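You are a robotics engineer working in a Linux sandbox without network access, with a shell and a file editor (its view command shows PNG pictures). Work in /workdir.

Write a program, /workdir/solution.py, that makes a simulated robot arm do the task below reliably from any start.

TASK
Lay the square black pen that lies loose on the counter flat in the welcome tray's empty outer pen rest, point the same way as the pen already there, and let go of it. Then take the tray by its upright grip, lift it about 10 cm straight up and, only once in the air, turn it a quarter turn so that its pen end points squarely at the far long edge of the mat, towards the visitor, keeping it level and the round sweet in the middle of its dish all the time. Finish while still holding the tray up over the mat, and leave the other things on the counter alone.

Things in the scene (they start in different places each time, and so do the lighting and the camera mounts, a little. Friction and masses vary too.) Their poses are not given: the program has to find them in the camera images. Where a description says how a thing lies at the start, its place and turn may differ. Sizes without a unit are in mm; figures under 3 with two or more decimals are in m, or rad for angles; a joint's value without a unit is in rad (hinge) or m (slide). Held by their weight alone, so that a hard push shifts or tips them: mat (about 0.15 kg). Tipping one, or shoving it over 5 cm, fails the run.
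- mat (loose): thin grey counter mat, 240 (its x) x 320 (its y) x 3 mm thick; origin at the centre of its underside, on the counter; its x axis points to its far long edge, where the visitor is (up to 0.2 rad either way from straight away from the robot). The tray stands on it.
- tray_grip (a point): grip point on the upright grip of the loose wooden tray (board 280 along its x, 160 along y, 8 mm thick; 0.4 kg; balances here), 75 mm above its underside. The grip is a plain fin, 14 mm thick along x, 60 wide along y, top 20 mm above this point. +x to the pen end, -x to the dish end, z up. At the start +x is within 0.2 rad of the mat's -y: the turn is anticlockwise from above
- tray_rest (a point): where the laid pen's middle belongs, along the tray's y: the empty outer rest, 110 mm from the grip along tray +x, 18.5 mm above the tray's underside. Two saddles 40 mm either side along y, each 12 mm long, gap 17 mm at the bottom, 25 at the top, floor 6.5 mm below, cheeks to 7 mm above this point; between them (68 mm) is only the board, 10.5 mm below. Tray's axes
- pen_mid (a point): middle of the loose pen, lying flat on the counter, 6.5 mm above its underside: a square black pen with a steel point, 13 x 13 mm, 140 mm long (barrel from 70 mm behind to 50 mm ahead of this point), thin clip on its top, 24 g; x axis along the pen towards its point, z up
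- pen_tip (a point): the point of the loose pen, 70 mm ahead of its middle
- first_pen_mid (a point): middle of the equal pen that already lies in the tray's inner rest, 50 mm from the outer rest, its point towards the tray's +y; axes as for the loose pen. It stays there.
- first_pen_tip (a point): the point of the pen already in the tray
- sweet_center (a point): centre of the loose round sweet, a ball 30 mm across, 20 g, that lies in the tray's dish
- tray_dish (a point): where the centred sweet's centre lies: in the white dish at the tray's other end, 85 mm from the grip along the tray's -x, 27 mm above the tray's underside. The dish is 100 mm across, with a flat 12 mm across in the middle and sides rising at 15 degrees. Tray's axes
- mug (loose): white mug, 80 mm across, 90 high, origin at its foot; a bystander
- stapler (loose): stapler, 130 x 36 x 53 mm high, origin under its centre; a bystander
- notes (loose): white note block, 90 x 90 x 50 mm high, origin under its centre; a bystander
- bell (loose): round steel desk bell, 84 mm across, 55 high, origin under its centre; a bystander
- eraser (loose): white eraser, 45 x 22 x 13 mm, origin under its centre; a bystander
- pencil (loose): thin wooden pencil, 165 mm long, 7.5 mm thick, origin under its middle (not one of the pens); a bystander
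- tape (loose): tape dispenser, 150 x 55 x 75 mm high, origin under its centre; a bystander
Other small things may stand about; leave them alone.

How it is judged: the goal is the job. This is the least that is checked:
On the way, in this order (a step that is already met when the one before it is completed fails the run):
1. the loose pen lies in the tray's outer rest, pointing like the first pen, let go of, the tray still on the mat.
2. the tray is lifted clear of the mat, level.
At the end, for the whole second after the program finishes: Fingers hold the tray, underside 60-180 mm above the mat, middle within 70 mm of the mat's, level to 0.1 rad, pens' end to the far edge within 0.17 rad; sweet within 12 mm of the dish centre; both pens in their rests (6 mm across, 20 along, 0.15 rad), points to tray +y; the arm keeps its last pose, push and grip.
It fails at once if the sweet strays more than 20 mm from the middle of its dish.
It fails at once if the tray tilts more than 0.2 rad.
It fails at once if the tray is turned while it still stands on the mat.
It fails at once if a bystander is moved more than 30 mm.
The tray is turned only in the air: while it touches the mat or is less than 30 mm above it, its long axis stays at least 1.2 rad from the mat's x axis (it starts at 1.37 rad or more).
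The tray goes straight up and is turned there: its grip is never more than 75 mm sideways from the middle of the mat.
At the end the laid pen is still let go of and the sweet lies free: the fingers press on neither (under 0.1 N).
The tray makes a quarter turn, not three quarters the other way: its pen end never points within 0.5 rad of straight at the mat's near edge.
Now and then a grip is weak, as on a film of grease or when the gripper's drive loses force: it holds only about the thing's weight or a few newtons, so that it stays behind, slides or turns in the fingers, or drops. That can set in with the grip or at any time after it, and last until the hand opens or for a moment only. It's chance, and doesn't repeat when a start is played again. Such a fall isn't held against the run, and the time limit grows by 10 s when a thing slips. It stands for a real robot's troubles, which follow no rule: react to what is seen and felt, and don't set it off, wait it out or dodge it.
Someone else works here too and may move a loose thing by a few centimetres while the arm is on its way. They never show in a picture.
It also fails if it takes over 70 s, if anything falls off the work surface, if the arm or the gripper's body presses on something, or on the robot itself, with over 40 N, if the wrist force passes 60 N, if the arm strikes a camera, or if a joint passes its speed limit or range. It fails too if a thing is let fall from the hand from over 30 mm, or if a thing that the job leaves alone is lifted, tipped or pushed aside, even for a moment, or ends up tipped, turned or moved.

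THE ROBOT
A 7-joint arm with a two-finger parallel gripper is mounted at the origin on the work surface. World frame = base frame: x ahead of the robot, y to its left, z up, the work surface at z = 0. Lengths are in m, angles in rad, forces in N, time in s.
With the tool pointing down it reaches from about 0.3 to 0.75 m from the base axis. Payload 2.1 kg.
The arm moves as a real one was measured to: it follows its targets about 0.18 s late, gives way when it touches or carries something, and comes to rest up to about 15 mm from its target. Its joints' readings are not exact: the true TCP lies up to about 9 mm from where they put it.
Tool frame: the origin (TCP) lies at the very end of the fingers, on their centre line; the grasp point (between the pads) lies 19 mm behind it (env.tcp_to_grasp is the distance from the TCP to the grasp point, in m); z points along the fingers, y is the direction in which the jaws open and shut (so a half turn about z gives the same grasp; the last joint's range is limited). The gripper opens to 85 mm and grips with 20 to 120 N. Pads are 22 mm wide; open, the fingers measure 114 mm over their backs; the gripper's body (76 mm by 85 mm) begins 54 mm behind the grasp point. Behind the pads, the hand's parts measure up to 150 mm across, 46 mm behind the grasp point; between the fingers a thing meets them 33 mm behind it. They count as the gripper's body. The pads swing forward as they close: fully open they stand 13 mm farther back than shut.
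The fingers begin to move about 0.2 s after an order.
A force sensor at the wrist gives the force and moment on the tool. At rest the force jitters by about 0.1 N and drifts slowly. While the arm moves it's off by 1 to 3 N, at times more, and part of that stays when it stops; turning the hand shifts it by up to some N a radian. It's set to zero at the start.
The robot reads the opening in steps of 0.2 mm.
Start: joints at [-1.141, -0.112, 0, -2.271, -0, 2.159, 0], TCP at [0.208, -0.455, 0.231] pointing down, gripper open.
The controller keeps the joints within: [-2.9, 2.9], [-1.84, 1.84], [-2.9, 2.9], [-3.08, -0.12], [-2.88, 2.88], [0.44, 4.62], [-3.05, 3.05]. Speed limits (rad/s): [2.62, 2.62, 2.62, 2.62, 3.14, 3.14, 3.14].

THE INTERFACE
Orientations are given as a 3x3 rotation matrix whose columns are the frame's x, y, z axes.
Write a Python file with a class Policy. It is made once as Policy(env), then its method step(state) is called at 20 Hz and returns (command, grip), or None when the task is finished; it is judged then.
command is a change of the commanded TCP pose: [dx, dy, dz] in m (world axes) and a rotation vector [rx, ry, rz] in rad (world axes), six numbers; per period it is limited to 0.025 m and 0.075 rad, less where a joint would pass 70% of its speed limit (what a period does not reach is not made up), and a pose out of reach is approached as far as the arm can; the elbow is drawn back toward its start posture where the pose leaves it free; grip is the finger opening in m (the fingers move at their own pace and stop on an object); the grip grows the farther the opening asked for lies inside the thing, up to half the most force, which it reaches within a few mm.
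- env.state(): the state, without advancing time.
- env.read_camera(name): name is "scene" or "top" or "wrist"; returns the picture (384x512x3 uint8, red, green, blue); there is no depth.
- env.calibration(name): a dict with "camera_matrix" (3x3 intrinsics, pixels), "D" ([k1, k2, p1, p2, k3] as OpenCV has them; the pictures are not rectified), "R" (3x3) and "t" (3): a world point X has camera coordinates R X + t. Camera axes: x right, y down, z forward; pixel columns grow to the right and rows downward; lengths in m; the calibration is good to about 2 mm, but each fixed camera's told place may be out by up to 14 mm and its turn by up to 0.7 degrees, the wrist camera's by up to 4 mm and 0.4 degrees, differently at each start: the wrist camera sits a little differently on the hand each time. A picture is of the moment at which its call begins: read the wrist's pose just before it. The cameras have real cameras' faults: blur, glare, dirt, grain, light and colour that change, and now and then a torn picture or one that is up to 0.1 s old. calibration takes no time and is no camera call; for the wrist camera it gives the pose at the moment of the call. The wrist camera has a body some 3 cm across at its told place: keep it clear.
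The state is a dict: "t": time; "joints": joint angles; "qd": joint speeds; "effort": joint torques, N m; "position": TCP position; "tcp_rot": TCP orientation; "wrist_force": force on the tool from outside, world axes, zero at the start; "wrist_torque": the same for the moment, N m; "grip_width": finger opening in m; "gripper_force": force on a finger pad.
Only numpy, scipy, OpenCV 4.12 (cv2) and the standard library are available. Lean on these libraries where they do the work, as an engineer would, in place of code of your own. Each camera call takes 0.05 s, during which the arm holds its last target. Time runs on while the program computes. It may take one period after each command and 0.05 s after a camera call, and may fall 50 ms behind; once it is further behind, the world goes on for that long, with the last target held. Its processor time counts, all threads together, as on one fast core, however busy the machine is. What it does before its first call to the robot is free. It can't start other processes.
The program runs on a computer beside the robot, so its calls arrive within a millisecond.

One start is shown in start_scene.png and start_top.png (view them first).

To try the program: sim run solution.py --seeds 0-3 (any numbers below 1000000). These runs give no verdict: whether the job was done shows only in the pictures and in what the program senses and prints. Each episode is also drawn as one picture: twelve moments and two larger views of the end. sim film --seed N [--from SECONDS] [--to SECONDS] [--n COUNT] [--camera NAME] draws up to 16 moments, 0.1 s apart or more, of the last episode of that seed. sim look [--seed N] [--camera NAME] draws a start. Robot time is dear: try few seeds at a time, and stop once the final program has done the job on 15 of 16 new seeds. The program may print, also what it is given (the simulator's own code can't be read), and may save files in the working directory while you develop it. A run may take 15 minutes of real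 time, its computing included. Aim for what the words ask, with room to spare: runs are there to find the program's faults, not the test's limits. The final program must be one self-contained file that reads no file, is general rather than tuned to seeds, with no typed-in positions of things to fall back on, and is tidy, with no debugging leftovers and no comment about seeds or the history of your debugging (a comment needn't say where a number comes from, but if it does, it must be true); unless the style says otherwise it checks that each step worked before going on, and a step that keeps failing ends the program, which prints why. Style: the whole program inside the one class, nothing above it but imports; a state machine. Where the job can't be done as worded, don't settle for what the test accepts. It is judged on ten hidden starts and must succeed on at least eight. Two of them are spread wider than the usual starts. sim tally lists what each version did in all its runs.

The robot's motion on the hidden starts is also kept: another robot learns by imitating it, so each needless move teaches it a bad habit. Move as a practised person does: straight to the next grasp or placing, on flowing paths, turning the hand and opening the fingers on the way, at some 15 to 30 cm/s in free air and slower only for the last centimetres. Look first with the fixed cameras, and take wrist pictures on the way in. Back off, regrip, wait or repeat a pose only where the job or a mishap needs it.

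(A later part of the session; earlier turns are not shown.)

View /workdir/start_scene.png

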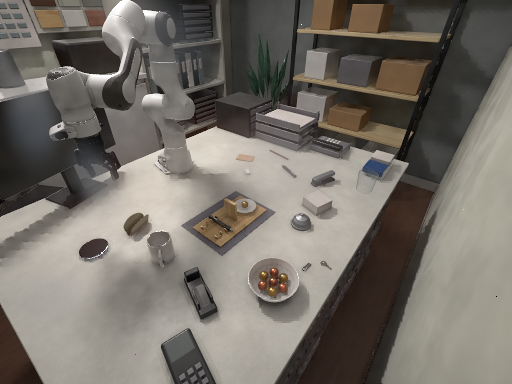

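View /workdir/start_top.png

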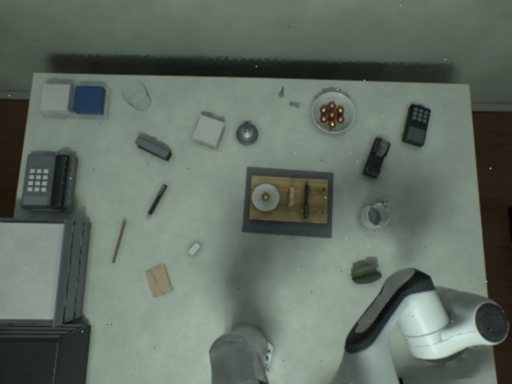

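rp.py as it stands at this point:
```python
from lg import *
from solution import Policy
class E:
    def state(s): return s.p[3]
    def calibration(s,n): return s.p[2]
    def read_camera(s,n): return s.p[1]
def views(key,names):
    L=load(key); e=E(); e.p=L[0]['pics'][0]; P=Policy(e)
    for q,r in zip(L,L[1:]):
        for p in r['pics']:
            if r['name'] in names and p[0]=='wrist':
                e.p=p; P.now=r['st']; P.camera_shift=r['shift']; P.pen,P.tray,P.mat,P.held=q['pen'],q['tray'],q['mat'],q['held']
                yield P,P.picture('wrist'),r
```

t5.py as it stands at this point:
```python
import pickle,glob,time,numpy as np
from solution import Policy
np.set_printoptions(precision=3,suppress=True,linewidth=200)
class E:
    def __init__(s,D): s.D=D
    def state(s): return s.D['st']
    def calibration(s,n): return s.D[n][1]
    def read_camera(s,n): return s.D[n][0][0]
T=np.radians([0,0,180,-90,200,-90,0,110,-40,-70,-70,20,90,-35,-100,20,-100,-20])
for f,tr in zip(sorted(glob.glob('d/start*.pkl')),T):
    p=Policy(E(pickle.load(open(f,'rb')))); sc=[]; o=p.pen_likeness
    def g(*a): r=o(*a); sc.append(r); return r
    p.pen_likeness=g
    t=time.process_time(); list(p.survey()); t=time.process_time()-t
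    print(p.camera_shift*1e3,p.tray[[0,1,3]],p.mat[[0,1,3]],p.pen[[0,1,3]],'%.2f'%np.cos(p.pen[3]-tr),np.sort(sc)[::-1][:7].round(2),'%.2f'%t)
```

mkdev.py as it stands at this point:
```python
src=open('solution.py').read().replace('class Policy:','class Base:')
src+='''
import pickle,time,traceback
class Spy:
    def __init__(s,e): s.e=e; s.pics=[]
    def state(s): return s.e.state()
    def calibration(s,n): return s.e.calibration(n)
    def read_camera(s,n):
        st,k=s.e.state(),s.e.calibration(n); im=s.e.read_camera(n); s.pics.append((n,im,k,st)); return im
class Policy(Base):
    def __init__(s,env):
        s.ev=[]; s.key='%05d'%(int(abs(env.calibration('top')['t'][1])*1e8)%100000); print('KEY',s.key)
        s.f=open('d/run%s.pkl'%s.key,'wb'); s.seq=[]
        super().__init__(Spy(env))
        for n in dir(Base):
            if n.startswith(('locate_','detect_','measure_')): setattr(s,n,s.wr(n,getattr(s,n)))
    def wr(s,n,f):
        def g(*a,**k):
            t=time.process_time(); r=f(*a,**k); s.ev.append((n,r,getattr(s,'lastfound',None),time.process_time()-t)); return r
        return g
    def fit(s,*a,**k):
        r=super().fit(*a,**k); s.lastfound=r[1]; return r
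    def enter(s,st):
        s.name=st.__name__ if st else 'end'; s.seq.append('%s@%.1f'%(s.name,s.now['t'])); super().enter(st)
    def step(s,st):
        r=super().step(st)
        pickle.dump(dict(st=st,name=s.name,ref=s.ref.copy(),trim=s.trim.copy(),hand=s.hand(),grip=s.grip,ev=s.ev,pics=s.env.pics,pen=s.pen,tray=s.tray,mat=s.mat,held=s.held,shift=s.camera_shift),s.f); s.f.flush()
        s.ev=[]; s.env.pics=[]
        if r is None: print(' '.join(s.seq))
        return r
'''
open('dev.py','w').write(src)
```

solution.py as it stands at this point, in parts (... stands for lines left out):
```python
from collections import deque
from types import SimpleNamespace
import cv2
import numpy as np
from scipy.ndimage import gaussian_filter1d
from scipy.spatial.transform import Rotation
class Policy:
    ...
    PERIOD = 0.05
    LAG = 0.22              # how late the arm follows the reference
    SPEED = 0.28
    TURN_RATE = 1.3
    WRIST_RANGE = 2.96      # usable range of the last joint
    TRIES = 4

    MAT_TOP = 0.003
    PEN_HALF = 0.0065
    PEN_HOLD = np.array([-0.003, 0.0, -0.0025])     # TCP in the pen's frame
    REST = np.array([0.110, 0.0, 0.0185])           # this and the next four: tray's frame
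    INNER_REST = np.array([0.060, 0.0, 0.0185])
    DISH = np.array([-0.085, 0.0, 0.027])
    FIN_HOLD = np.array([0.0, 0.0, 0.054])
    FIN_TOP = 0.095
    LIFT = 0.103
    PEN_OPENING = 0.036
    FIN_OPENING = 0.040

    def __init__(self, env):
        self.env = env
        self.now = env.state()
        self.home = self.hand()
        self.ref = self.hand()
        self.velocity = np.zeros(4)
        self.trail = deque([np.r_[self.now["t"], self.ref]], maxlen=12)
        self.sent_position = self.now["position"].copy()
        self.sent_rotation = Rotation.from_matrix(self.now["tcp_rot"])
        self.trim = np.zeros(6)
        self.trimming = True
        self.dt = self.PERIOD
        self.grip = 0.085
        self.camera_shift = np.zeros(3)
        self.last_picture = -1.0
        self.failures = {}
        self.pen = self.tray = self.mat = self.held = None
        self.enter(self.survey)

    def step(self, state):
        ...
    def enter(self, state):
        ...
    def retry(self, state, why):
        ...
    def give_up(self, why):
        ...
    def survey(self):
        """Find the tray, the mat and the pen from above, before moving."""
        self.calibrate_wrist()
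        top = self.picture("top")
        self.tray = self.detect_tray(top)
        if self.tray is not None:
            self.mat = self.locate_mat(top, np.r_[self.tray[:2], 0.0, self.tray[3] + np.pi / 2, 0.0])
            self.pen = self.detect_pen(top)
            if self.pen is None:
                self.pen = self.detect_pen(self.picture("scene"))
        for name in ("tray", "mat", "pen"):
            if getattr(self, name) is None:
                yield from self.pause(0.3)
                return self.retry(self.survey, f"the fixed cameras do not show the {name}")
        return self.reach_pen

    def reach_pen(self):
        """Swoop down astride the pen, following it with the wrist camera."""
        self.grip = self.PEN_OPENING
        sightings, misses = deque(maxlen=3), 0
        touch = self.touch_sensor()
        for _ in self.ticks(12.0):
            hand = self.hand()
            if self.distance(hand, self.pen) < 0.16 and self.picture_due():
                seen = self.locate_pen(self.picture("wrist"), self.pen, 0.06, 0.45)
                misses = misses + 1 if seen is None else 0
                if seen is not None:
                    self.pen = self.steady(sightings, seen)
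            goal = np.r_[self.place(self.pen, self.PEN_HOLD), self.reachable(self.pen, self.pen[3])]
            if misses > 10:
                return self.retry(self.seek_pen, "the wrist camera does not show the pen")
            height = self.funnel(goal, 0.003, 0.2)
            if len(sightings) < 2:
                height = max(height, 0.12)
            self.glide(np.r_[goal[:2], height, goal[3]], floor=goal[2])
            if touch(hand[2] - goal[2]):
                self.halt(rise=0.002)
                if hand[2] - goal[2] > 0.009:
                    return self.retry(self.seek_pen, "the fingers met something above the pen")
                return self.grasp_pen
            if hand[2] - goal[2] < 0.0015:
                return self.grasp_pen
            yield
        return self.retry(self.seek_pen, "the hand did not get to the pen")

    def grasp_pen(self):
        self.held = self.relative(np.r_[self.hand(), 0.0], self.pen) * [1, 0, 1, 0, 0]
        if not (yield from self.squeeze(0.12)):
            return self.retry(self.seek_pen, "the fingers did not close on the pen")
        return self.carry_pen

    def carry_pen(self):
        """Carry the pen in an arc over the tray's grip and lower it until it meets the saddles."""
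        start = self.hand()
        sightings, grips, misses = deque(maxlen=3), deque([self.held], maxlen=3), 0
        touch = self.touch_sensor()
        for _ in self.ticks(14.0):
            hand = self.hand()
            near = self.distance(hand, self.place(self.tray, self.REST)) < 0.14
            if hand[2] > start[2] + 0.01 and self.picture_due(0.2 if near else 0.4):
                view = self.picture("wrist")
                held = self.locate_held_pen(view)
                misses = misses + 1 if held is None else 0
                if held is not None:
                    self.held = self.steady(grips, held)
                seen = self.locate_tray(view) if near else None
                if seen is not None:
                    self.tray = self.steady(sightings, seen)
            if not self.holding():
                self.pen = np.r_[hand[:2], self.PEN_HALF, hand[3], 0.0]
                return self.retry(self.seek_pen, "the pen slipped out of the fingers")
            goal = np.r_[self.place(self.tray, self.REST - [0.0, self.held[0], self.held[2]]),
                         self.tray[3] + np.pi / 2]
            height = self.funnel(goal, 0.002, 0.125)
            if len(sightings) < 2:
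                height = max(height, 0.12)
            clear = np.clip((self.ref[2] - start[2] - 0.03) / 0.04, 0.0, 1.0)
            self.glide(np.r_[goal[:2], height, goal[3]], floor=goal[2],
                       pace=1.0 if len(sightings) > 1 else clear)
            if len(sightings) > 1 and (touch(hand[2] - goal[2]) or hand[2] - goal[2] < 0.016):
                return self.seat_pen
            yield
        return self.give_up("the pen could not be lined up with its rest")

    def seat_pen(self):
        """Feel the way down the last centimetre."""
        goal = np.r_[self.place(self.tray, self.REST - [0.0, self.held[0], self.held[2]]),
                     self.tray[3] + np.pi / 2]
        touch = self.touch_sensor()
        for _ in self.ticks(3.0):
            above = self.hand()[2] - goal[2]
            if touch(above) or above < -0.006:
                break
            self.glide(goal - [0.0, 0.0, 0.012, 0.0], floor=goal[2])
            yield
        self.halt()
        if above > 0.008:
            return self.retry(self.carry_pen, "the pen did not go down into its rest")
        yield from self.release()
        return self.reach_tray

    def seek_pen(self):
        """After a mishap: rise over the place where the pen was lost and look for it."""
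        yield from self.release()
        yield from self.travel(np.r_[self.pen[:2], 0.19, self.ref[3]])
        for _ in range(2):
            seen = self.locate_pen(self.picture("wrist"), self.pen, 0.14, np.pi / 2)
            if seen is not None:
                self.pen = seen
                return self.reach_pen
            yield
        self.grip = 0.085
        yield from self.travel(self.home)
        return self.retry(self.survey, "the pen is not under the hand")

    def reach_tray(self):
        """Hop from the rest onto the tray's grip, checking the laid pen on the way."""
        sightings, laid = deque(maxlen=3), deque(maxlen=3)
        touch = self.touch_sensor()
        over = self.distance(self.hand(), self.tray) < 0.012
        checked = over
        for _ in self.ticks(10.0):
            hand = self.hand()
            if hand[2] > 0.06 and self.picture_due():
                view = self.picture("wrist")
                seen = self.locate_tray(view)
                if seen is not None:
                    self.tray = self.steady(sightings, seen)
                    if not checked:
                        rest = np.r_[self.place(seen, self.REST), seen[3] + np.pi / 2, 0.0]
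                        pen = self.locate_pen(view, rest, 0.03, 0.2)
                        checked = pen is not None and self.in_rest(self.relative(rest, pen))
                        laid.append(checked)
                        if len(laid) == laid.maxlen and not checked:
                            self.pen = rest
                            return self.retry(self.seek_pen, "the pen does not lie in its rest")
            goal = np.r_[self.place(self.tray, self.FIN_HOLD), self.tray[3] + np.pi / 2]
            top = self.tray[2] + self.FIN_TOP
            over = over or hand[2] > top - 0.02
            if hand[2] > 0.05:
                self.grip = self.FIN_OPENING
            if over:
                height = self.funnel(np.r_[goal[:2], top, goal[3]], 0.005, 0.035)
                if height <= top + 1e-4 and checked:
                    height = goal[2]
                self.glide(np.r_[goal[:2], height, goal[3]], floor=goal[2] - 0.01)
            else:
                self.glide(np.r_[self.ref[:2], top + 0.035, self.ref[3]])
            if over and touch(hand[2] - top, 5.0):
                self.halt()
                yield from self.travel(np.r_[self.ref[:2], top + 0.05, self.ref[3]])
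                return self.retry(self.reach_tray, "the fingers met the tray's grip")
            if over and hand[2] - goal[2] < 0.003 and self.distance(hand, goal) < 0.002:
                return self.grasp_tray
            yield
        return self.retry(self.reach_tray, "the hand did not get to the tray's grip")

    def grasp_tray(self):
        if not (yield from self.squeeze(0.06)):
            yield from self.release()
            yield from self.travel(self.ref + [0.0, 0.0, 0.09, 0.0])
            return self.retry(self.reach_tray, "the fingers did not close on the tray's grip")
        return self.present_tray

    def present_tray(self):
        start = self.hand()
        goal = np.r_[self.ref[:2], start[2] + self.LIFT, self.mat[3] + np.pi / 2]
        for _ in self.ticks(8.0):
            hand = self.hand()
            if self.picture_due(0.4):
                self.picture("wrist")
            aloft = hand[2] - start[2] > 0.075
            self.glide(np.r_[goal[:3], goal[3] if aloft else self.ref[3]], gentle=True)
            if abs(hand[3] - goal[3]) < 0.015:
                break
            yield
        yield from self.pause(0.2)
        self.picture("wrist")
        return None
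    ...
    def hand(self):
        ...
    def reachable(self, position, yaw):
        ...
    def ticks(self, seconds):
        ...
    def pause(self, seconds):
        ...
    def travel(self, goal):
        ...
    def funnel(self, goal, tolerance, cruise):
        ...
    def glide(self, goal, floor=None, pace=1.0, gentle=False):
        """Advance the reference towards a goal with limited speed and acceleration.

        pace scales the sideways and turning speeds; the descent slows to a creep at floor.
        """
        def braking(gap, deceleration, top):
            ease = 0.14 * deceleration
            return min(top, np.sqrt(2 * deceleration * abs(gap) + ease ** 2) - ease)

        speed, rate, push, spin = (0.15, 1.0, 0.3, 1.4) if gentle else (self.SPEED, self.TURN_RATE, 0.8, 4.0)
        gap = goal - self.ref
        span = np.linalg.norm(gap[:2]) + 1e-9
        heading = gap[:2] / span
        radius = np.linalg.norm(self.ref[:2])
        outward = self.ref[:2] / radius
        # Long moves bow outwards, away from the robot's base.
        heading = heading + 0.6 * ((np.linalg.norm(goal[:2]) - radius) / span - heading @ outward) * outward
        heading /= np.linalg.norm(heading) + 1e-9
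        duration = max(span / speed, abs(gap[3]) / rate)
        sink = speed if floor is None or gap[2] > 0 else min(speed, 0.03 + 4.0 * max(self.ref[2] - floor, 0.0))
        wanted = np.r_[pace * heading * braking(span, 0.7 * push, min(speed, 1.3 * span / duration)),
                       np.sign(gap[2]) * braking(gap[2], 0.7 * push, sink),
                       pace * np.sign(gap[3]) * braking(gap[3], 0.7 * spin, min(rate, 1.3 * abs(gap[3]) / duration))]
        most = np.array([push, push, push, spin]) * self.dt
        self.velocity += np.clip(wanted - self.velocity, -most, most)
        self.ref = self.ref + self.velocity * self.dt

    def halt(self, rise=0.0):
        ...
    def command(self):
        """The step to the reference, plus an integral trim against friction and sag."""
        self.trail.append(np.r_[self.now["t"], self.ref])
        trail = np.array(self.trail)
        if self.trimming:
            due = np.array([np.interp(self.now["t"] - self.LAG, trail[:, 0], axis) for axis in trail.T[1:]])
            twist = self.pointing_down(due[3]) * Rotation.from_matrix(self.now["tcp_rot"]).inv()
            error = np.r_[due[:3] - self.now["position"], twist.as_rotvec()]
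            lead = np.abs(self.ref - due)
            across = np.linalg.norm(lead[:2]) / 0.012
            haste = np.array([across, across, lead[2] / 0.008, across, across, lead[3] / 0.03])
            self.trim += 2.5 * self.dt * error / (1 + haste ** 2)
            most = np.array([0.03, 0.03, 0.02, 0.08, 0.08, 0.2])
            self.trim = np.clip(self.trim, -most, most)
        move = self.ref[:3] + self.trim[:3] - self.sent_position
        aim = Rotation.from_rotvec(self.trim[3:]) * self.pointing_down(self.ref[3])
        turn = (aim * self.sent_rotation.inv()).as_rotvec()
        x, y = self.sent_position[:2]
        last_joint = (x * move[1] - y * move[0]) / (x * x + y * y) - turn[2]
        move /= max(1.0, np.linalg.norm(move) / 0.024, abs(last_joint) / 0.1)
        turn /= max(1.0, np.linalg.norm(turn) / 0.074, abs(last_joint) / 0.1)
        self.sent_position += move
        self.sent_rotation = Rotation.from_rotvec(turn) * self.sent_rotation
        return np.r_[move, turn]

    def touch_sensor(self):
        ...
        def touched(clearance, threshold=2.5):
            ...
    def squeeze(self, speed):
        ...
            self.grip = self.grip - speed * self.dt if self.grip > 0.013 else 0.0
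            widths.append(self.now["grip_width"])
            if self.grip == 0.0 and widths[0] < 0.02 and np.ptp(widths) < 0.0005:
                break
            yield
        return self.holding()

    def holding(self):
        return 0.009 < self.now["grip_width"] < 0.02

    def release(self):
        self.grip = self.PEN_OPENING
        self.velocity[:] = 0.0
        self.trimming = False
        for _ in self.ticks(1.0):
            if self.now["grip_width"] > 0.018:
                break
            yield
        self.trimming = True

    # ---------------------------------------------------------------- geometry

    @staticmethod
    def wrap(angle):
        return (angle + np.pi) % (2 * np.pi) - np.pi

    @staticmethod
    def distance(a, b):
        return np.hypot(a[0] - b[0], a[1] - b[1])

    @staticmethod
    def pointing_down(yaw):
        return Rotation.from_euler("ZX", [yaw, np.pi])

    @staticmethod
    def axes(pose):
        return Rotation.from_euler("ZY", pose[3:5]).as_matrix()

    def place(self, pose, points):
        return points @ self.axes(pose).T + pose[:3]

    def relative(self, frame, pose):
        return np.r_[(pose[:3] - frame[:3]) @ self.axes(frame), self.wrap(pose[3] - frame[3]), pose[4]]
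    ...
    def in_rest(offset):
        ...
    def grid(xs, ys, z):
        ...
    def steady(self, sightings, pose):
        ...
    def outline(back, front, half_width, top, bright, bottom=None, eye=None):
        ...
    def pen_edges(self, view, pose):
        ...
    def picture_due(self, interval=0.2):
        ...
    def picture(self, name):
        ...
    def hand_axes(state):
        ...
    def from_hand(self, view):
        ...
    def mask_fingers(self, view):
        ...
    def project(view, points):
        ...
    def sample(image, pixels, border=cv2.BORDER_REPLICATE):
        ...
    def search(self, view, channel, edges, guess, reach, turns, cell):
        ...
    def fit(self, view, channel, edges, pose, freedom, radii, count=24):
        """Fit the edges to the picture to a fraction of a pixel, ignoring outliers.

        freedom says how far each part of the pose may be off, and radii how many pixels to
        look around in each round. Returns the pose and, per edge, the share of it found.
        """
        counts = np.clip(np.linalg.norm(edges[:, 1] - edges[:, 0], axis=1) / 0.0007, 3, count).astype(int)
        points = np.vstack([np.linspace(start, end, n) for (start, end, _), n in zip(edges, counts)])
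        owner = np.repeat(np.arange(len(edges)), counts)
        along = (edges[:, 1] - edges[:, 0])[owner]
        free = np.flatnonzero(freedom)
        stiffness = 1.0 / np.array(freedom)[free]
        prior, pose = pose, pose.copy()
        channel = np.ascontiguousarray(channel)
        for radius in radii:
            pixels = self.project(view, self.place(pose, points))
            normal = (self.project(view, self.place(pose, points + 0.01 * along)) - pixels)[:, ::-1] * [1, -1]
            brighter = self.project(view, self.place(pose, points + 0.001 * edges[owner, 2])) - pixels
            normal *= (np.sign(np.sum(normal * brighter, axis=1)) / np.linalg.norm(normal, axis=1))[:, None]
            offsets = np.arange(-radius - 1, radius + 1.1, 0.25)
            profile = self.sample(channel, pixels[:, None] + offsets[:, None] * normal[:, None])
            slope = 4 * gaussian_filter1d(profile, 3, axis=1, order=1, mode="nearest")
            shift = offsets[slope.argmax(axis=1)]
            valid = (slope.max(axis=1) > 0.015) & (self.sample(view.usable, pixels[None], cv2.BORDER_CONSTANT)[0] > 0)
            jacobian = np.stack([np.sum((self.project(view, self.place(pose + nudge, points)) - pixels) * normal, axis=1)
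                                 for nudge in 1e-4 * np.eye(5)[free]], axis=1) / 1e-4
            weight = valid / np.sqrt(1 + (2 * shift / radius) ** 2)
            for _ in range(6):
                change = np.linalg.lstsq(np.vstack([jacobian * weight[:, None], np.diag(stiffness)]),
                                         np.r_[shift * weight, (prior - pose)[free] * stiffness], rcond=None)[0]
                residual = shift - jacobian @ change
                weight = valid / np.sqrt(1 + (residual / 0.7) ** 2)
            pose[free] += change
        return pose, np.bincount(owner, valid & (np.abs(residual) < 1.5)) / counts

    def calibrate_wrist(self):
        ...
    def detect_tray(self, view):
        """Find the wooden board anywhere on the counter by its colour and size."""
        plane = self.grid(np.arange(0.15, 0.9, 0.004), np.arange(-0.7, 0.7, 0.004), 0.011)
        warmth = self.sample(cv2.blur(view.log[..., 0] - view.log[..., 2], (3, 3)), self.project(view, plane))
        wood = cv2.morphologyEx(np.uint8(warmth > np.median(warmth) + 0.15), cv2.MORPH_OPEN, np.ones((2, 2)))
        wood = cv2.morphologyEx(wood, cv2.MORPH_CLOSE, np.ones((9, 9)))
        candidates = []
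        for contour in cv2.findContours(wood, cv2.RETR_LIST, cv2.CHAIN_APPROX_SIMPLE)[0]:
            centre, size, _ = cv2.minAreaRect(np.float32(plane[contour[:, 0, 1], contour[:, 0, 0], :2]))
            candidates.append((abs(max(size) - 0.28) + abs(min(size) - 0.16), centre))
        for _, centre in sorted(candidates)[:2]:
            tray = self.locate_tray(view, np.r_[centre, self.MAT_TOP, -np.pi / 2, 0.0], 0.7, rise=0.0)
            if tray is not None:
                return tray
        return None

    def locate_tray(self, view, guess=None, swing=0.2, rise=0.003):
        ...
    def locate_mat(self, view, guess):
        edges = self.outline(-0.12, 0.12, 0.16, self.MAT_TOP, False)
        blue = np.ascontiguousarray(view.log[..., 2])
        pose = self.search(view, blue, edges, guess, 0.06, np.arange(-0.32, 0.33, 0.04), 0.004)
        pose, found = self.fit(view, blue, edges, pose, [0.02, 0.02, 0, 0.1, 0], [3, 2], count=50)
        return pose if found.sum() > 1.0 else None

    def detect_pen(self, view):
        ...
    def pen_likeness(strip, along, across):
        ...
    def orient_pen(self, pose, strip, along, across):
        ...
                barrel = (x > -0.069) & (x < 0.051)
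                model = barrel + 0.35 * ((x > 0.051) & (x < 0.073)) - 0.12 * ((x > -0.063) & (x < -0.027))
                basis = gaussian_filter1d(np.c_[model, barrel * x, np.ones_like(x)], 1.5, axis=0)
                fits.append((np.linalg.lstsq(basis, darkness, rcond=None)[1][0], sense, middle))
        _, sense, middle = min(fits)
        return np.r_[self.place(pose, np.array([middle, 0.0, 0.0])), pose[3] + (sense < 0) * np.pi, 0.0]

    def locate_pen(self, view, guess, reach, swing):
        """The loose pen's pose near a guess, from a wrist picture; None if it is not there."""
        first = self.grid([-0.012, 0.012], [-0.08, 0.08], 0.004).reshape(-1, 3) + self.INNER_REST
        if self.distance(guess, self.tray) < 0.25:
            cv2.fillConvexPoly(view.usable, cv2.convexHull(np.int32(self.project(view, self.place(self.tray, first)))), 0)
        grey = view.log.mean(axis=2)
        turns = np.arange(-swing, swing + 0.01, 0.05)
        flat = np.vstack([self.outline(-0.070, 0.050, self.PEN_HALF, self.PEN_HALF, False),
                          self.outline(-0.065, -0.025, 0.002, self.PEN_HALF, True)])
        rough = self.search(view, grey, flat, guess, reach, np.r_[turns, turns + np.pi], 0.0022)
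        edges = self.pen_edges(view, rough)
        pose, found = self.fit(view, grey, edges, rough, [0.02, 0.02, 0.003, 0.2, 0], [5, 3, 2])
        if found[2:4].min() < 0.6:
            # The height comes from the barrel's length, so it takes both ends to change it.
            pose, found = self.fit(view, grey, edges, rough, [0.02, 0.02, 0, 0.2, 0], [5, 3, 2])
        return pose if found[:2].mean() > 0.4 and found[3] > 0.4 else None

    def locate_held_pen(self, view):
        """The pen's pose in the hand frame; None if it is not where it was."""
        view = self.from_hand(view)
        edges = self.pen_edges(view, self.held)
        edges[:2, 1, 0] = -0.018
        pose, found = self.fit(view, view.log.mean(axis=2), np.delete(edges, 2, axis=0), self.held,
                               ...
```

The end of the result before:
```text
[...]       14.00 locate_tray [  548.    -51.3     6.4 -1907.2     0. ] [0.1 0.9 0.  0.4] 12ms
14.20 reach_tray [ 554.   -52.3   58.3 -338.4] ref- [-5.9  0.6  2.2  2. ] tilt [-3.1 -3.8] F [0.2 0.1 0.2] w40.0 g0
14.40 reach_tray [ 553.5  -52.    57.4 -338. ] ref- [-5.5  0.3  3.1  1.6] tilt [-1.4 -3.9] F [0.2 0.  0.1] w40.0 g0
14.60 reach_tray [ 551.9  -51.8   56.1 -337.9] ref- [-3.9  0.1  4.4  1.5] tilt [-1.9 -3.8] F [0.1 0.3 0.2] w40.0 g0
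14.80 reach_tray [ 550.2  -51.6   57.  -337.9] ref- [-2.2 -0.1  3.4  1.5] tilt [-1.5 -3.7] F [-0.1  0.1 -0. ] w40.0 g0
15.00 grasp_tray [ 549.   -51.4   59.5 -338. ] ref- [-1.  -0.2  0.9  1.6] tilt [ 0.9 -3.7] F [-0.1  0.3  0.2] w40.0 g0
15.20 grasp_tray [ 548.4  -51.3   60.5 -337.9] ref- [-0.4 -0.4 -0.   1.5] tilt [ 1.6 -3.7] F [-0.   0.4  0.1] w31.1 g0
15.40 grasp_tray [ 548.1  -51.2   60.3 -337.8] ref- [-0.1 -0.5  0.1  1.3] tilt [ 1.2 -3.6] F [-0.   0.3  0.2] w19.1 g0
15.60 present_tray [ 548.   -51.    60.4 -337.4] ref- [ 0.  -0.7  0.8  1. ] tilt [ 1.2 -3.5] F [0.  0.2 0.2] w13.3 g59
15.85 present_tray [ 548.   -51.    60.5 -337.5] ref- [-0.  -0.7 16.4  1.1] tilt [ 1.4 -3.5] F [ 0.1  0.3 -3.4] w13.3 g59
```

```bash
cd /workdir; cat > ed.py <<'E'
import re
class Ed:
    def __init__(s): s.s=open('solution.py').read()
    def rep(s,a,b):
        assert s.s.count(a)==1,(s.s.count(a),a); s.s=s.s.replace(a,b)
    def fn(s,name,new):
        m=re.search(r'^(    @staticmethod\n)?    def %s\(.*?(?=^    (def |@|# ---)|\Z)'%name,s.s,re.S|re.M); assert m,name
        s.s=s.s[:m.start()]+(new.strip('\n')+'\n\n' if new else '')+s.s[m.end():]
    def save(s): open('solution.py','w').write(s.s.rstrip('\n')+'\n')
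E
cat > e1.py <<'E'
from ed import Ed
e=Ed()
e.rep("-0.003, 0.0, -0.0025","-0.003, 0.0, -0.0012")
e.rep("DISH = np.array([-0.085, 0.0, 0.027])","DISH_RIM = np.array([-0.085, 0.0, 0.022])")
e.rep("        self.pen = self.tray = self.mat = self.held = None\n","""        self.pen = self.tray = self.mat = self.surveyed_tray = None
        self.held = self.dish = self.dish_at_grasp = None       # in the hand frame
        self.grasped_at = self.hand()
        self.unloaded_force = 0.0
        self.loads = deque(maxlen=5)
        self.pen_edges = np.vstack([self.outline(-0.070, 0.050, 0.0062, self.PEN_HALF, bright=False),
                                    self.outline(-0.065, -0.025, 0.002, 0.008, bright=True)])
""")
e.rep("self.tray = self.detect_tray(top)","self.tray = self.surveyed_tray = self.detect_tray(top)")
e.rep("if hand[2] - goal[2] < 0.0015:","if hand[2] - goal[2] < 0.003:")
e.fn('grasp_pen','''
    def grasp_pen(self):
        if not (yield from self.squeeze(0.12)):
            return self.retry(self.seek_pen, "the fingers did not close on the pen")
        self.held = self.relative(np.r_[self.hand(), 0.0], self.pen) * [1, 0, 1, 0, 0]
        return self.carry_pen
''')
e.fn('carry_pen','''
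    def carry_pen(self):
        """Carry the pen in an arc over the tray's grip to just above its rest."""
        sightings, grips, misses = deque(maxlen=3), deque([self.held] * 2, maxlen=3), 0
        as_grasped = self.held
        touch = self.touch_sensor()
        for _ in self.ticks(14.0):
            hand, goal = self.hand(), self.seated_hand()
            near = self.distance(hand, goal) < 0.14 and abs(hand[3] - goal[3]) < 0.8
            if hand[2] > self.grasped_at[2] + 0.01 and self.picture_due(0.2 if near or misses else 0.35):
                view = self.picture("wrist")
                held = self.locate_held_pen(view, as_grasped)
                misses = misses + 1 if held is None else 0
                if held is not None:
                    self.held = self.steady(grips, held)
                seen = self.locate_tray(view) if near else None
                if seen is not None:
                    self.tray = self.steady(sightings, seen)
            if not self.holding():
                self.pen = np.r_[hand[:2], self.PEN_HALF, hand[3], 0.0]
                return self.retry(self.seek_pen, "the pen slipped out of the fingers")
            if misses > 2 or abs(self.held[4]) > 0.25:
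                return self.retry(self.put_pen_back, "the pen turned in the fingers")
            height = self.funnel(goal, 0.0025, 0.125)
            if len(sightings) < 2:
                clear = np.clip((self.ref[2] - 0.035) / 0.04, 0.0, 1.0)
                self.glide(np.r_[goal[:2], max(height, 0.12), goal[3]], pace=clear * self.clear_of_tray())
            else:
                self.glide(np.r_[goal[:2], height, goal[3]], floor=goal[2],
                           pace=1.0 if self.distance(hand, goal) < 0.04 else self.clear_of_tray())
            touched = touch(hand[2] - goal[2])
            if self.ref[2] < hand[2] and len(sightings) > 1 and (touched or hand[2] - goal[2] < 0.016):
                return self.seat_pen
            yield
        return self.give_up("the pen could not be lined up with its rest")
''')
e.fn('seat_pen','''
    def seat_pen(self):
        """Feel the way down the last centimetre, and let go."""
        goal = self.seated_hand()
        touch = self.touch_sensor()
        for _ in self.ticks(3.0):
            above = self.hand()[2] - goal[2]
            if touch(above) or above < -0.004 or self.load() < -6.0:
                break
            self.glide(goal - [0.0, 0.0, 0.012, 0.0], floor=goal[2])
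            yield
        self.halt()
        if above > 0.008 + 0.05 * abs(self.held[4]):
            return self.retry(self.carry_pen, "the pen did not go down into its rest")
        yield from self.release()
        return self.reach_tray

    def put_pen_back(self):
        """Lay a pen that has turned in the fingers back where it came from, to grasp it anew."""
        goal = self.grasped_at
        for _ in self.ticks(8.0):
            hand = self.hand()
            if not self.holding() or self.load() < -10.0 or hand[2] - goal[2] < 0.004:
                break
            self.glide(np.r_[goal[:2], self.funnel(goal, 0.01, 0.17), goal[3]], floor=goal[2] + 0.05)
            yield
        self.halt()
        self.pen = np.r_[hand[:2], self.PEN_HALF, hand[3], 0.0]
        return self.seek_pen
''')
e.fn('seek_pen','''
    def seek_pen(self):
        """After a mishap: rise over the place where the pen was lost and look for it."""
        self.grip = self.PEN_OPENING
        if self.holding():
            yield from self.release()
        yield from self.travel(np.r_[self.pen[:2], 0.17, self.reachable(self.pen, self.hand()[3])])
        for height in (self.PEN_HALF, self.MAT_TOP + self.REST[2]):
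            self.pen[2] = height
            seen = self.locate_pen(self.picture("wrist"), self.pen, 0.14, np.pi / 2)
            if seen is not None:
                self.pen = seen
                return self.reach_pen
        yield from self.travel(self.home)
        return self.retry(self.survey, "the pen is not under the hand")
''')
e.fn('reach_tray','''
    def reach_tray(self):
        """Hop from the rest onto the tray's grip, checking the laid pen on the way."""
        sightings, doubts = deque(maxlen=3), 0
        touch = self.touch_sensor()
        clear = self.distance(self.hand(), self.tray) < 0.015
        checked = clear and self.hand()[2] < 0.12
        for _ in self.ticks(8.0):
            hand = self.hand()
            top = self.tray[2] + self.FIN_TOP
            clear = clear or hand[2] > top - 0.035
            if clear and self.picture_due():
                self.grip = self.FIN_OPENING
                view = self.picture("wrist")
                seen = self.locate_tray(view)
                if seen is not None:
                    self.tray = self.steady(sightings, seen)
                if seen is not None and not checked:
                    self.pen = np.r_[self.place(seen, self.REST), seen[3] + np.pi / 2, 0.0]
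                    pen = self.locate_pen(view, self.pen, 0.025, 0.2)
                    checked = pen is not None and self.in_rest(self.relative(self.pen, pen))
                    doubts += not checked
                    if doubts > 4:
                        return self.retry(self.seek_pen, "the pen does not lie in its rest")
            goal = np.r_[self.place(self.tray, self.FIN_HOLD), self.tray[3] + np.pi / 2]
            if not clear:
                self.glide(np.r_[self.ref[:2], top + 0.035, self.ref[3]])
            elif not checked:
                self.glide(np.r_[goal[:2], top + 0.035, goal[3]])
            else:
                height = self.funnel(np.r_[goal[:2], top, goal[3]], 0.006, 0.035)
                self.glide(np.r_[goal[:2], height if height > top else goal[2], goal[3]], floor=goal[2] - 0.015)
            if touch(hand[2] - top, 5.0) and clear:
                self.halt()
                yield from self.travel(np.r_[self.ref[:2], top + 0.05, self.ref[3]])
                return self.retry(self.reach_tray, "the fingers met the tray's grip")
            if sightings and hand[2] - goal[2] < 0.008 and self.misalignment(hand, goal) < 0.0025:
                return self.grasp_tray
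            yield
        yield from self.travel(np.r_[self.ref[:2], 0.2, self.ref[3]])
        return self.retry(self.reach_tray, "the hand did not get to the tray's grip")
''')
e.fn('grasp_tray','''
    def grasp_tray(self):
        if abs(self.tray[3] - self.surveyed_tray[3]) > 0.05:
            # The tray has been turned since the survey, so the mat may have been too.
            mat = self.locate_mat(self.picture("scene"), self.mat)
            self.mat = self.mat if mat is None else mat
        goal = np.r_[self.place(self.tray, self.FIN_HOLD), self.tray[3] + np.pi / 2]
        if not (yield from self.squeeze(goal, 0.06)):
            yield from self.release()
            yield from self.travel(self.ref + [0.0, 0.0, 0.09, 0.0])
            return self.retry(self.reach_tray, "the fingers did not close on the tray's grip")
        self.dish = self.relative(np.r_[self.hand(), 0.0], np.r_[self.place(self.tray, self.DISH_RIM), goal[3], 0.0])
        self.follow_dish()
        self.dish_at_grasp = self.dish
        self.loads.clear()
        return self.lift_tray
''')
e.rep("self.squeeze(0.12)","self.squeeze(self.pen_grasp(), 0.12)")
e.rep("goal = np.r_[self.place(self.pen, self.PEN_HOLD), self.reachable(self.pen, self.pen[3])]","goal = self.pen_grasp()")
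e.s=e.s.replace("goal = np.r_[self.place(self.tray, self.FIN_HOLD), self.tray[3] + np.pi / 2]","goal = self.tray_grasp()")
e.fn('present_tray','''
    def lift_tray(self):
        for _ in self.ticks(5.0):
            if self.tray_slips():
                return self.retry(self.set_tray_down, "the tray slipped")
            if self.tray_height() > 0.075:
                return self.turn_tray
            self.glide(self.grasped_at + [0.0, 0.0, self.LIFT, 0.0], gentle=True)
            yield
        return self.retry(self.set_tray_down, "the tray did not come up")

    def turn_tray(self):
        """Turn the pen end to the mat's far edge; finish once the sweet is seen to be centred."""
        goal = np.r_[self.grasped_at[:3] + [0.0, 0.0, self.LIFT], self.mat[3] + np.pi / 2]
        for _ in self.ticks(8.0):
            if self.tray_slips():
                return self.retry(self.set_tray_down, "the tray slipped")
            if abs(self.hand()[3] - goal[3]) < 0.02 and self.measure_sweet(self.follow_dish()) < 0.009:
                print(f"{self.now['t']:.1f} s: done")
                return None
            self.glide(goal, gentle=True)
            yield
        return self.give_up("the tray did not come round with the sweet in the middle of its dish")

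    def set_tray_down(self):
        """Bring a slipping tray down for a new grip, turning it back while it is in the air."""
        for _ in self.ticks(7.0):
            self.tray_slips()
            hand = self.hand()
            landed = self.tray_height() < 0.012 and (self.load() < 1.0 or self.tray_height() < -0.002)
            if landed or self.load() < -4.0 or not self.holding():
                break
            mat_level = hand[2] - self.tray_height()
            height = 0.055 if abs(hand[3] - self.grasped_at[3]) > 0.1 else -0.006
            self.glide(np.r_[self.grasped_at[:2], mat_level + height, self.grasped_at[3]],
                       floor=mat_level, gentle=True)
            yield
        self.halt()
        self.ref[3] = hand[3]
        self.tray = np.r_[self.tray[:3], hand[3] - np.pi / 2, 0.0]
        yield from self.release()
        return self.reach_tray

    # ------------------------------------------------------- goals and checks

    def pen_grasp(self):
        return np.r_[self.place(self.pen, self.PEN_HOLD), self.reachable(self.pen, self.pen[3])]

    def seated_hand(self):
        """The hand's pose when the held pen lies in the outer rest."""
        return np.r_[self.place(self.tray, self.REST - [0.0, self.held[0], self.held[2]]), self.tray[3] + np.pi / 2]

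    def tray_grasp(self):
        return np.r_[self.place(self.tray, self.FIN_HOLD), self.tray[3] + np.pi / 2]

    def clear_of_tray(self):
        return self.distance(self.ref, self.tray) > 0.16 or self.ref[2] > self.FIN_TOP + 0.02

    def holding(self):
        return 0.008 < self.now["grip_width"] < 0.02

    def load(self):
        """The weight that the hand has taken up since the fingers last began to close."""
        return self.unloaded_force - self.now["wrist_force"][2]

    def tray_height(self):
        return self.now["position"][2] - self.grasped_at[2] + self.dish[2] - self.dish_at_grasp[2]

    def tray_slips(self):
        """Whether the tray is seen to slide or swing in the fingers, or its weight is gone."""
        if self.picture_due(0.25):
            self.follow_dish()
        if self.now["position"][2] > self.grasped_at[2] + 0.01:
            self.loads.append(self.load())
        weightless = len(self.loads) == self.loads.maxlen and max(self.loads) < 1.5
        moved = np.abs(self.dish - self.dish_at_grasp)
        return not self.holding() or weightless or moved[2] > 0.006 or moved[4] > 0.07
''')
e.rep('''    def holding(self):
        return 0.009 < self.now["grip_width"] < 0.02

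''','')
e.fn('funnel','''
    def misalignment(self, hand, goal):
        """How far off the goal the hand is; the jaws' direction counts most."""
        along, across, _, yaw, _ = self.relative(np.r_[goal, 0.0], np.r_[hand, 0.0])
        return np.hypot(max(0.3 * abs(along), abs(along) - 0.008), across) + 0.06 * max(abs(yaw) - 0.025, 0.0)

    def funnel(self, goal, tolerance, cruise):
        """Height to aim for: the hand sinks towards the goal as it lines up with it."""
        gap = self.misalignment(self.hand() + self.ref - self.due(), goal)
        height = goal[2] + min(cruise, 0.5 * np.sqrt(max(gap - tolerance, 0.0)))
        return height if gap > 0.009 else min(height, self.ref[2])

    def due(self):
        """Where the hand should be by now, given that it follows the reference late."""
        times, *axes = np.array(self.trail).T
        return np.array([np.interp(self.now["t"] - self.LAG, times, axis) for axis in axes])
''')
e.rep("        trail = np.array(self.trail)\n        if self.trimming:","        error = np.zeros(6)\n        if self.trimming:")
e.rep('due = np.array([np.interp(self.now["t"] - self.LAG, trail[:, 0], axis) for axis in trail.T[1:]])','due = self.due()')
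e.rep("self.trim += 2.5 * self.dt * error / (1 + haste ** 2)","error /= 1 + haste ** 2\n            self.trim += 3.0 * self.dt * error")
e.rep("        move = self.ref[:3] + self.trim[:3] -","        correction = self.trim + 0.5 * error\n        move = self.ref[:3] + correction[:3] -")
e.rep("from_rotvec(self.trim[3:])","from_rotvec(correction[3:])")
e.rep("plus an integral trim","plus a PI correction")
e.rep("0.03 + 4.0 * max(self.ref[2] - floor, 0.0)","0.025 + 4.0 * max(self.ref[2] - floor - 0.004, 0.0)")
e.fn('squeeze','''
    def squeeze(self, goal, speed):
        """Close the fingers as the hand settles on the goal; returns whether they hold something."""
        widths, forces = deque(maxlen=3), [self.now["wrist_force"][2]]
        for _ in self.ticks(2.0):
            self.grip = self.grip - speed * self.dt if self.grip > 0.013 else 0.0
            widths.append(self.now["grip_width"])
            if widths[-1] > 0.02:
                forces.append(self.now["wrist_force"][2])
            elif self.grip == 0.0 and np.ptp(widths) < 0.0005:
                break
            self.glide(goal)
            yield
        self.grasped_at, self.unloaded_force = self.hand(), np.median(forces)
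        return self.holding()
''')
e.fn('outline','''
    @staticmethod
    def outline(back, front, half_width, z, bright):
        """A rectangle's two sides and two ends, each as (start, end, way to the brighter side)."""
        sign = -1.0 if bright else 1.0
        inset = min(0.005, 0.35 * half_width)
        sides = [[(back + inset, side * half_width, z), (front - inset, side * half_width, z), (0, side * sign, 0)]
                 for side in (1, -1)]
        ends = [[(x, inset - half_width, z), (x, half_width - inset, z), (side * sign, 0, 0)]
                for side, x in ((1, front), (-1, back))]
        return np.array(sides + ends)
''')
e.fn('pen_edges','')
e.rep("valid = (slope.max(axis=1) > 0.015) & (self.sample(view.usable, pixels[None], cv2.BORDER_CONSTANT)[0] > 0)",
"usable = self.sample(view.usable, np.array([pixels, pixels + shift[:, None] * normal]), cv2.BORDER_CONSTANT)\n            valid = (slope.max(axis=1) > 0.015) & usable.all(axis=0)")
e.fn('locate_tray','''
    def locate_tray(self, view, guess=None, swing=0.25, close_up=True):
        """The tray's pose near a guess, from the board's outline; None if it is not there."""
        edges = self.outline(-0.14, 0.14, 0.08, 0.008, bright=True)
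        warmth = cv2.blur(view.log[..., 0] - view.log[..., 2], (3, 3))
        # Closing paints the pens over with wood, so that their sides cannot pass for the board's.
        board = cv2.morphologyEx(cv2.blur(warmth, (3, 3)), cv2.MORPH_CLOSE, np.ones((61, 61) if close_up else (9, 9)))
        rough = self.search(view, board, edges, self.tray if guess is None else guess, 0.06,
                            np.arange(-swing, swing + 0.01, 0.035), 0.004)
        for rise in (0.003 * close_up, 0.0):
            pose, found = self.fit(view, view.log[..., 0] + warmth, edges, rough, [0.02, 0.02, rise, 0.1, 0],
                                   [9, 4, 3] if close_up else [2, 2], count=50)
            # The height comes from the board's size, so it takes opposite edges to change it.
            if max(found[:2].min(), found[2:].min()) > 0.3:
                break
        return pose if found[:2].max() > 0.25 and found[2:].max() > 0.25 else None
''')
e.rep("0.7, rise=0.0)","0.7, close_up=False)")
e.rep("self.MAT_TOP, False)","self.MAT_TOP, bright=False)")
e.fn('locate_pen','''
    def locate_pen(self, view, guess, reach, swing):
        """The loose pen's pose near a guess, from a wrist picture; None if it is not there."""
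        if self.distance(guess, self.tray) < 0.3:
            first_pen = self.grid([-0.012, 0.012], [-0.08, 0.08], 0.004).reshape(-1, 3) + self.INNER_REST
            corners = np.int32(self.project(view, self.place(self.tray, first_pen)))
            cv2.fillConvexPoly(view.usable, cv2.convexHull(corners), 0)
        grey = view.log.mean(axis=2)
        turns = np.arange(-swing, swing + 0.01, 0.05)
        rough = self.search(view, grey, self.pen_edges, guess, reach, np.r_[turns, turns + np.pi], 0.002)
        for rise in (0.003, 0.0):
            pose, found = self.fit(view, grey, self.pen_edges, rough, [0.02, 0.02, rise, 0.2, 0], [5, 3, 2])
            # The height comes from the barrel's length, so it takes both ends to change it.
            if found[2:4].min() > 0.6:
                break
        return pose if found[:2].mean() > 0.45 and found[3] > 0.4 else None
''')
e.fn('locate_held_pen','''
    def locate_held_pen(self, view, as_grasped):
        """The pen's pose in the hand frame, from its rear half; None if that has moved far."""
        view = self.from_hand(view)
        edges = np.delete(self.pen_edges, 2, axis=0)
        edges[:2, 1, 0] = -0.018
        pose, found = self.fit(view, view.log.mean(axis=2), edges, np.r_[self.held[:2], as_grasped[2:4], self.held[4]],
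                               [0.01, 0.002, 0, 0.01, 0.05], [16, 6, 3])
        return pose if found[:2].mean() > 0.45 or found[3:5].mean() > 0.7 else None

    def follow_dish(self):
        """Update the pose of the dish's rim in the hand frame; returns the picture used."""
        view = self.picture("wrist")
        usable, view = view.usable, self.from_hand(view)
        view.usable = usable
        angles = np.linspace(0.0, 2 * np.pi, 60, endpoint=False)
        outward = np.c_[np.cos(angles), np.sin(angles), 0 * angles]
        tangent = 0.001 * np.cross([0, 0, 1], outward)
        edges = np.stack([0.05 * outward - tangent, 0.05 * outward + tangent, -outward], axis=1)
        pose, found = self.fit(view, 2 * view.log[..., 2] - view.log[..., 0], edges, self.dish,
                               [0.01, 0.01, 0.01, 0, 0.05], [30, 12, 5, 2])
        if found.mean() > 0.35:
            self.dish = pose
        return view

    def measure_sweet(self, view):
        """The sweet's distance from the middle of the dish: it is the coloured spot in it."""
        steps = np.arange(-0.034, 0.0345, 0.001)
        plane = self.grid(steps, steps, 0.005)
        inside = np.linalg.norm(plane[..., :2], axis=-1) < 0.034
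        warmth = self.sample(cv2.blur(view.log[..., 0] - view.log[..., 2], (3, 3)),
                             self.project(view, self.place(self.dish, plane)))
        pale, warm = np.percentile(warmth[inside], [30, 90])
        spots = cv2.findContours(np.uint8(inside & (warmth > pale + max(0.4 * (warm - pale), 0.1))),
                                 cv2.RETR_EXTERNAL, cv2.CHAIN_APPROX_SIMPLE)[0]
        if not spots:
            return np.inf
        centre, _ = cv2.minEnclosingCircle(max(spots, key=cv2.contourArea))
        return np.linalg.norm(steps[0] + 0.001 * np.array(centre))
''')
e.rep("        self.calibrate_wrist()\n","        if self.now[\"grip_width\"] > 0.084:\n            self.calibrate_wrist()\n")
e.save()
E
python3 e1.py; sed -i 's/held=s.held,/held=s.held,dish=s.dish,/' mkdev.py
cat > t7.py <<'E'
from rp import *
np.set_printoptions(precision=1)
for key in ('31421','71150','01257'):
    o=[];h=[]
    for P,v,r in views(key,['carry_pen','reach_tray']):
        if P.distance(r['hand'],P.tray)<.13:
            t=P.locate_tray(v); o.append('None' if t is None else '%.0f,%.1f,%.1f'%tuple(t[:3]*1e3))
        if r['name']=='carry_pen':
            x=P.locate_held_pen(v,np.r_[0,0,.003,0,0]); h.append(x if x is not None else np.nan*np.ones(5))
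    print(key,' '.join(o)); print('held',np.min(h,0)*1e3,np.max(h,0)*1e3)
    o=[]
    for P,v,r in views(key,['reach_pen']):
        t=P.locate_pen(v,P.pen,.06,.45); o.append('None' if t is None else '%.0f,%.1f,%.1f'%tuple(t[:3]*1e3))
    print(' '.join(o))
    for i,(P,v,r) in enumerate(views(key,['present_tray','end'])):
        if i==0: P.dish=np.r_[0,.085,-.032,0,0]
        v=P.follow_dish(); print(P.dish*1e3,'%.1f'%(P.measure_sweet(v)*1e3),end='')
    print()
E
python3 t7.py; python3 t5.py | cut -c1-110
```

```text
31421 535,-190.4,3.0 533,-193.2,7.2 532,-194.2,5.4 531,-194.4,4.2 529,-199.7,2.2 530,-193.0,4.7 530,-192.4,4.2 530,-191.6,4.5 530,-191.0,4.5 None 531,-185.7,4.1 511,-191.5,3.8 532,-193.9,4.8 532,-193.7,5.1 532,-193.5,5.0 532,-193.0,5.4 532,-192.6,5.1 532,-192.3,5.4 532,-193.6,7.6 532,-193.6,7.6 532,-193.6,7.6
held [-1.  -0.1  3.  -1.6 12.7] [-0.6 -0.   3.   0.7 38.1]
None 425,251.2,8.1 426,252.1,8.5 426,253.0,9.0 426,253.8,9.2 425,254.5,9.0 424,255.1,9.2 424,255.4,7.8 424,255.6,7.8 423,255.6,7.8 423,255.6,7.8
[ -1.   84.5 -35.7   0.  -21.8] 2.0[ -1.2  84.8 -35.1   0.  -22.2] 2.3[ -1.2  84.8 -35.1   0.  -23.2] 2.5[ -1.3  85.  -38.5   0.  -19.6] 2.9[ -1.3  85.  -38.5   0.  -22.9] 3.5[ -1.3  84.9 -38.3   0.  -23.3] 4.6[ -1.2  85.  -38.5   0.  -27.2] 4.5[ -1.2  85.1 -38.7   0.  -29.6] 3.2[ -1.1  85.2 -38.8   0.  -30.3] 2.9[ -1.1  85.2 -38.8   0.  -31.6] 3.5[ -1.1  85.2 -38.8   0.  -31.3] 3.5
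71150 440,43.3,4.3 439,42.2,4.3 438,41.4,4.4 437,41.4,5.9 436,40.9,4.7 433,64.6,4.2 432,64.2,4.6 436,42.9,4.6 436,42.6,4.6 436,42.2,4.6 436,41.8,3.4 435,42.0,3.4 435,42.4,3.6 435,42.8,3.6 436,41.7,3.6 436,41.3,3.8 437,41.3,3.6 438,41.6,4.2 438,41.8,4.5 438,41.9,4.6 438,42.2,4.8 438,42.5,4.6 438,43.2,4.8 438,42.4,5.8 438,42.3,6.0 438,42.3,6.0
held [-0.1 -0.5  3.  -6.4  7.8] [ 0.7 -0.2  3.   2.8 65.8]
None 421,357.0,6.5 None 421,355.2,8.8 421,354.8,8.2 420,354.8,7.7 420,355.4,8.4 420,355.7,8.5 419,356.9,6.1 419,356.6,9.0 419,356.6,8.7 418,356.0,7.9 418,355.9,7.1 418,356.1,7.1
[ -0.3  85.1 -35.2   0.  -18.2] 1.1[ -0.5  85.3 -34.8   0.  -19.1] 1.0[ -0.4  85.3 -35.    0.  -20.5] 2.4[ -0.4  85.4 -35.1   0.  -20.6] 2.5[ -0.4  85.3 -34.9   0.  -20.3] 4.7[ -0.4  85.3 -34.9   0.  -22.1] 3.6[ -0.5  85.2 -34.7   0.  -23.9] 3.8[ -0.3  85.5 -35.6   0.  -39.2] 3.5[ -0.1  85.8 -36.    0.  -38.7] 2.5[  0.1  85.9 -35.9   0.  -32. ] 3.6[  0.3  85.9 -35.6   0.  -16.7] 3.3
01257 551,-52.7,4.9 None None 548,-55.1,5.8 547,-54.5,5.6 547,-54.1,5.7 547,-53.5,6.2 None None 547,-51.5,5.6 546,-50.8,6.2 546,-50.5,6.7 546,-50.6,6.7 546,-50.5,6.7 547,-50.0,6.6 546,-51.0,6.6 547,-51.9,5.2 548,-52.3,5.6 548,-52.2,5.6 549,-52.0,5.5 549,-51.9,5.6 549,-51.8,5.6 548,-51.8,5.5 548,-51.8,5.9 548,-51.1,5.6 548,-51.0,5.9
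held [  5.9  -0.2   3.  -12.8  11.4] [ 8.1  0.1  3.  -4.3 71.6]
None None 595,314.5,6.8 611,308.5,2.2 612,306.7,7.5 611,307.1,7.9 611,307.2,8.6 611,307.3,8.7 611,307.5,9.5 609,307.9,7.8
[ -0.1  85.7 -33.3   0.  -21.3] 1.3[ -0.2  85.7 -33.1   0.  -22.9] 1.3[ -0.2  85.8 -33.4   0.  -26.1] 1.6[ -0.3  85.6 -33.1   0.  -27.5] 1.6[ -0.3  85.6 -33.1   0.  -29.1] 4.1[ -0.2  85.8 -33.6   0.  -37.7] 2.5[ -0.2  85.9 -33.9   0.  -42.7] 2.5[ -0.   85.9 -33.9   0.  -39. ] 2.8[  0.   86.1 -34.1   0.  -43. ] 3.0[  0.1  86.1 -34.2   0.  -43.4] 2.7[  0.1  86.1 -34.2   0.  -45.2] 2.6[ -0.   86.1 -34.1   0.  -44.2] 2.6
[-0.41   0.654  1.534] [ 0.515 -0.157 -1.672] [ 0.523 -0.156  0.036] [ 0.483  0.37  -0.088] 1.00 [0.53 0.53 0.
[2.074 1.866 1.185] [ 0.536 -0.183 -1.68 ] [ 0.529 -0.189 -0.202] [ 0.428  0.256 -0.27 ] 0.96 [0.48 0.46 0.33 
[ 2.96   0.963 -1.087] [ 0.555 -0.046 -1.913] [ 0.552 -0.049 -0.167] [0.599 0.32  3.255] 0.99 [0.53 0.53 0.53 
[ 1.576 -2.186  0.408] [ 0.419  0.064 -1.428] [0.423 0.066 0.179] [0.402 0.37  4.457] 0.97 [0.53 0.53 0.52 0.5
[-2.941  1.456 -2.128] [ 0.557 -0.117 -1.846] [ 0.566 -0.116 -0.095] [0.635 0.273 3.723] 0.97 [0.53 0.53 0.52 
[-0.719  0.541 -3.419] [ 0.528 -0.121 -1.878] [ 0.527 -0.119 -0.177] [ 0.482  0.426 -1.475] 1.00 [0.56 0.56 0.
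[0.134 1.729 2.499] [ 0.533 -0.129 -1.681] [ 0.523 -0.131 -0.045] [ 0.595  0.173 -0.09 ] 1.00 [0.57 0.56 0.56 
[0.028 2.06  0.419] [ 0.511 -0.048 -1.299] [ 0.507 -0.057  0.105] [0.598 0.339 2.029] 0.99 [0.57 0.56 0.56 0.5
[ 0.922 -0.903  0.219] [ 0.561 -0.142 -1.511] [ 0.554 -0.14   0.112] [ 0.497  0.332 -0.656] 1.00 [0.5  0.49 0.
[ 0.172 -0.536  0.58 ] [ 0.619 -0.065 -1.549] [ 0.621 -0.072 -0.104] [ 0.463  0.304 -1.275] 1.00 [0.51 0.51 0.
[ 3.046  1.602 -1.686] [ 0.41  -0.195 -1.9  ] [ 0.416 -0.204 -0.185] [ 0.455  0.281 -1.136] 1.00 [ 0.48  0.48 
[ 2.255 -1.988 -1.926] [ 0.552 -0.182 -1.581] [ 0.553 -0.175 -0.145] [0.522 0.341 0.338] 1.00 [0.56 0.56 0.56 
[-1.466  0.187  2.338] [ 0.619 -0.133 -1.859] [ 0.622 -0.127 -0.136] [0.479 0.387 1.66 ] 1.00 [0.54 0.54 0.53 
[0.056 2.512 1.326] [ 0.584 -0.042 -1.863] [ 0.592 -0.051 -0.096] [ 0.502  0.359 -0.631] 1.00 [0.51 0.51 0.5  
[1.663 1.446 0.351] [ 0.517 -0.101 -1.331] [ 0.514 -0.102  0.152] [0.555 0.234 4.501] 1.00 [0.54 0.53 0.53 0.5
[-0.736 -3.102  2.131] [ 0.638  0.046 -1.813] [ 0.638  0.054 -0.18 ] [0.487 0.394 0.372] 1.00 [0.49 0.49 0.47 
[ 2.091 -0.265  1.758] [ 0.459 -0.191 -1.492] [ 0.457 -0.181 -0.063] [0.485 0.355 4.523] 1.00 [0.56 0.55 0.55 
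[-2.57  -0.188  1.961] [ 0.539 -0.234 -1.579] [ 0.544 -0.232 -0.054] [ 0.51   0.289 -0.421] 1.00 [0.55 0.55 0.
```

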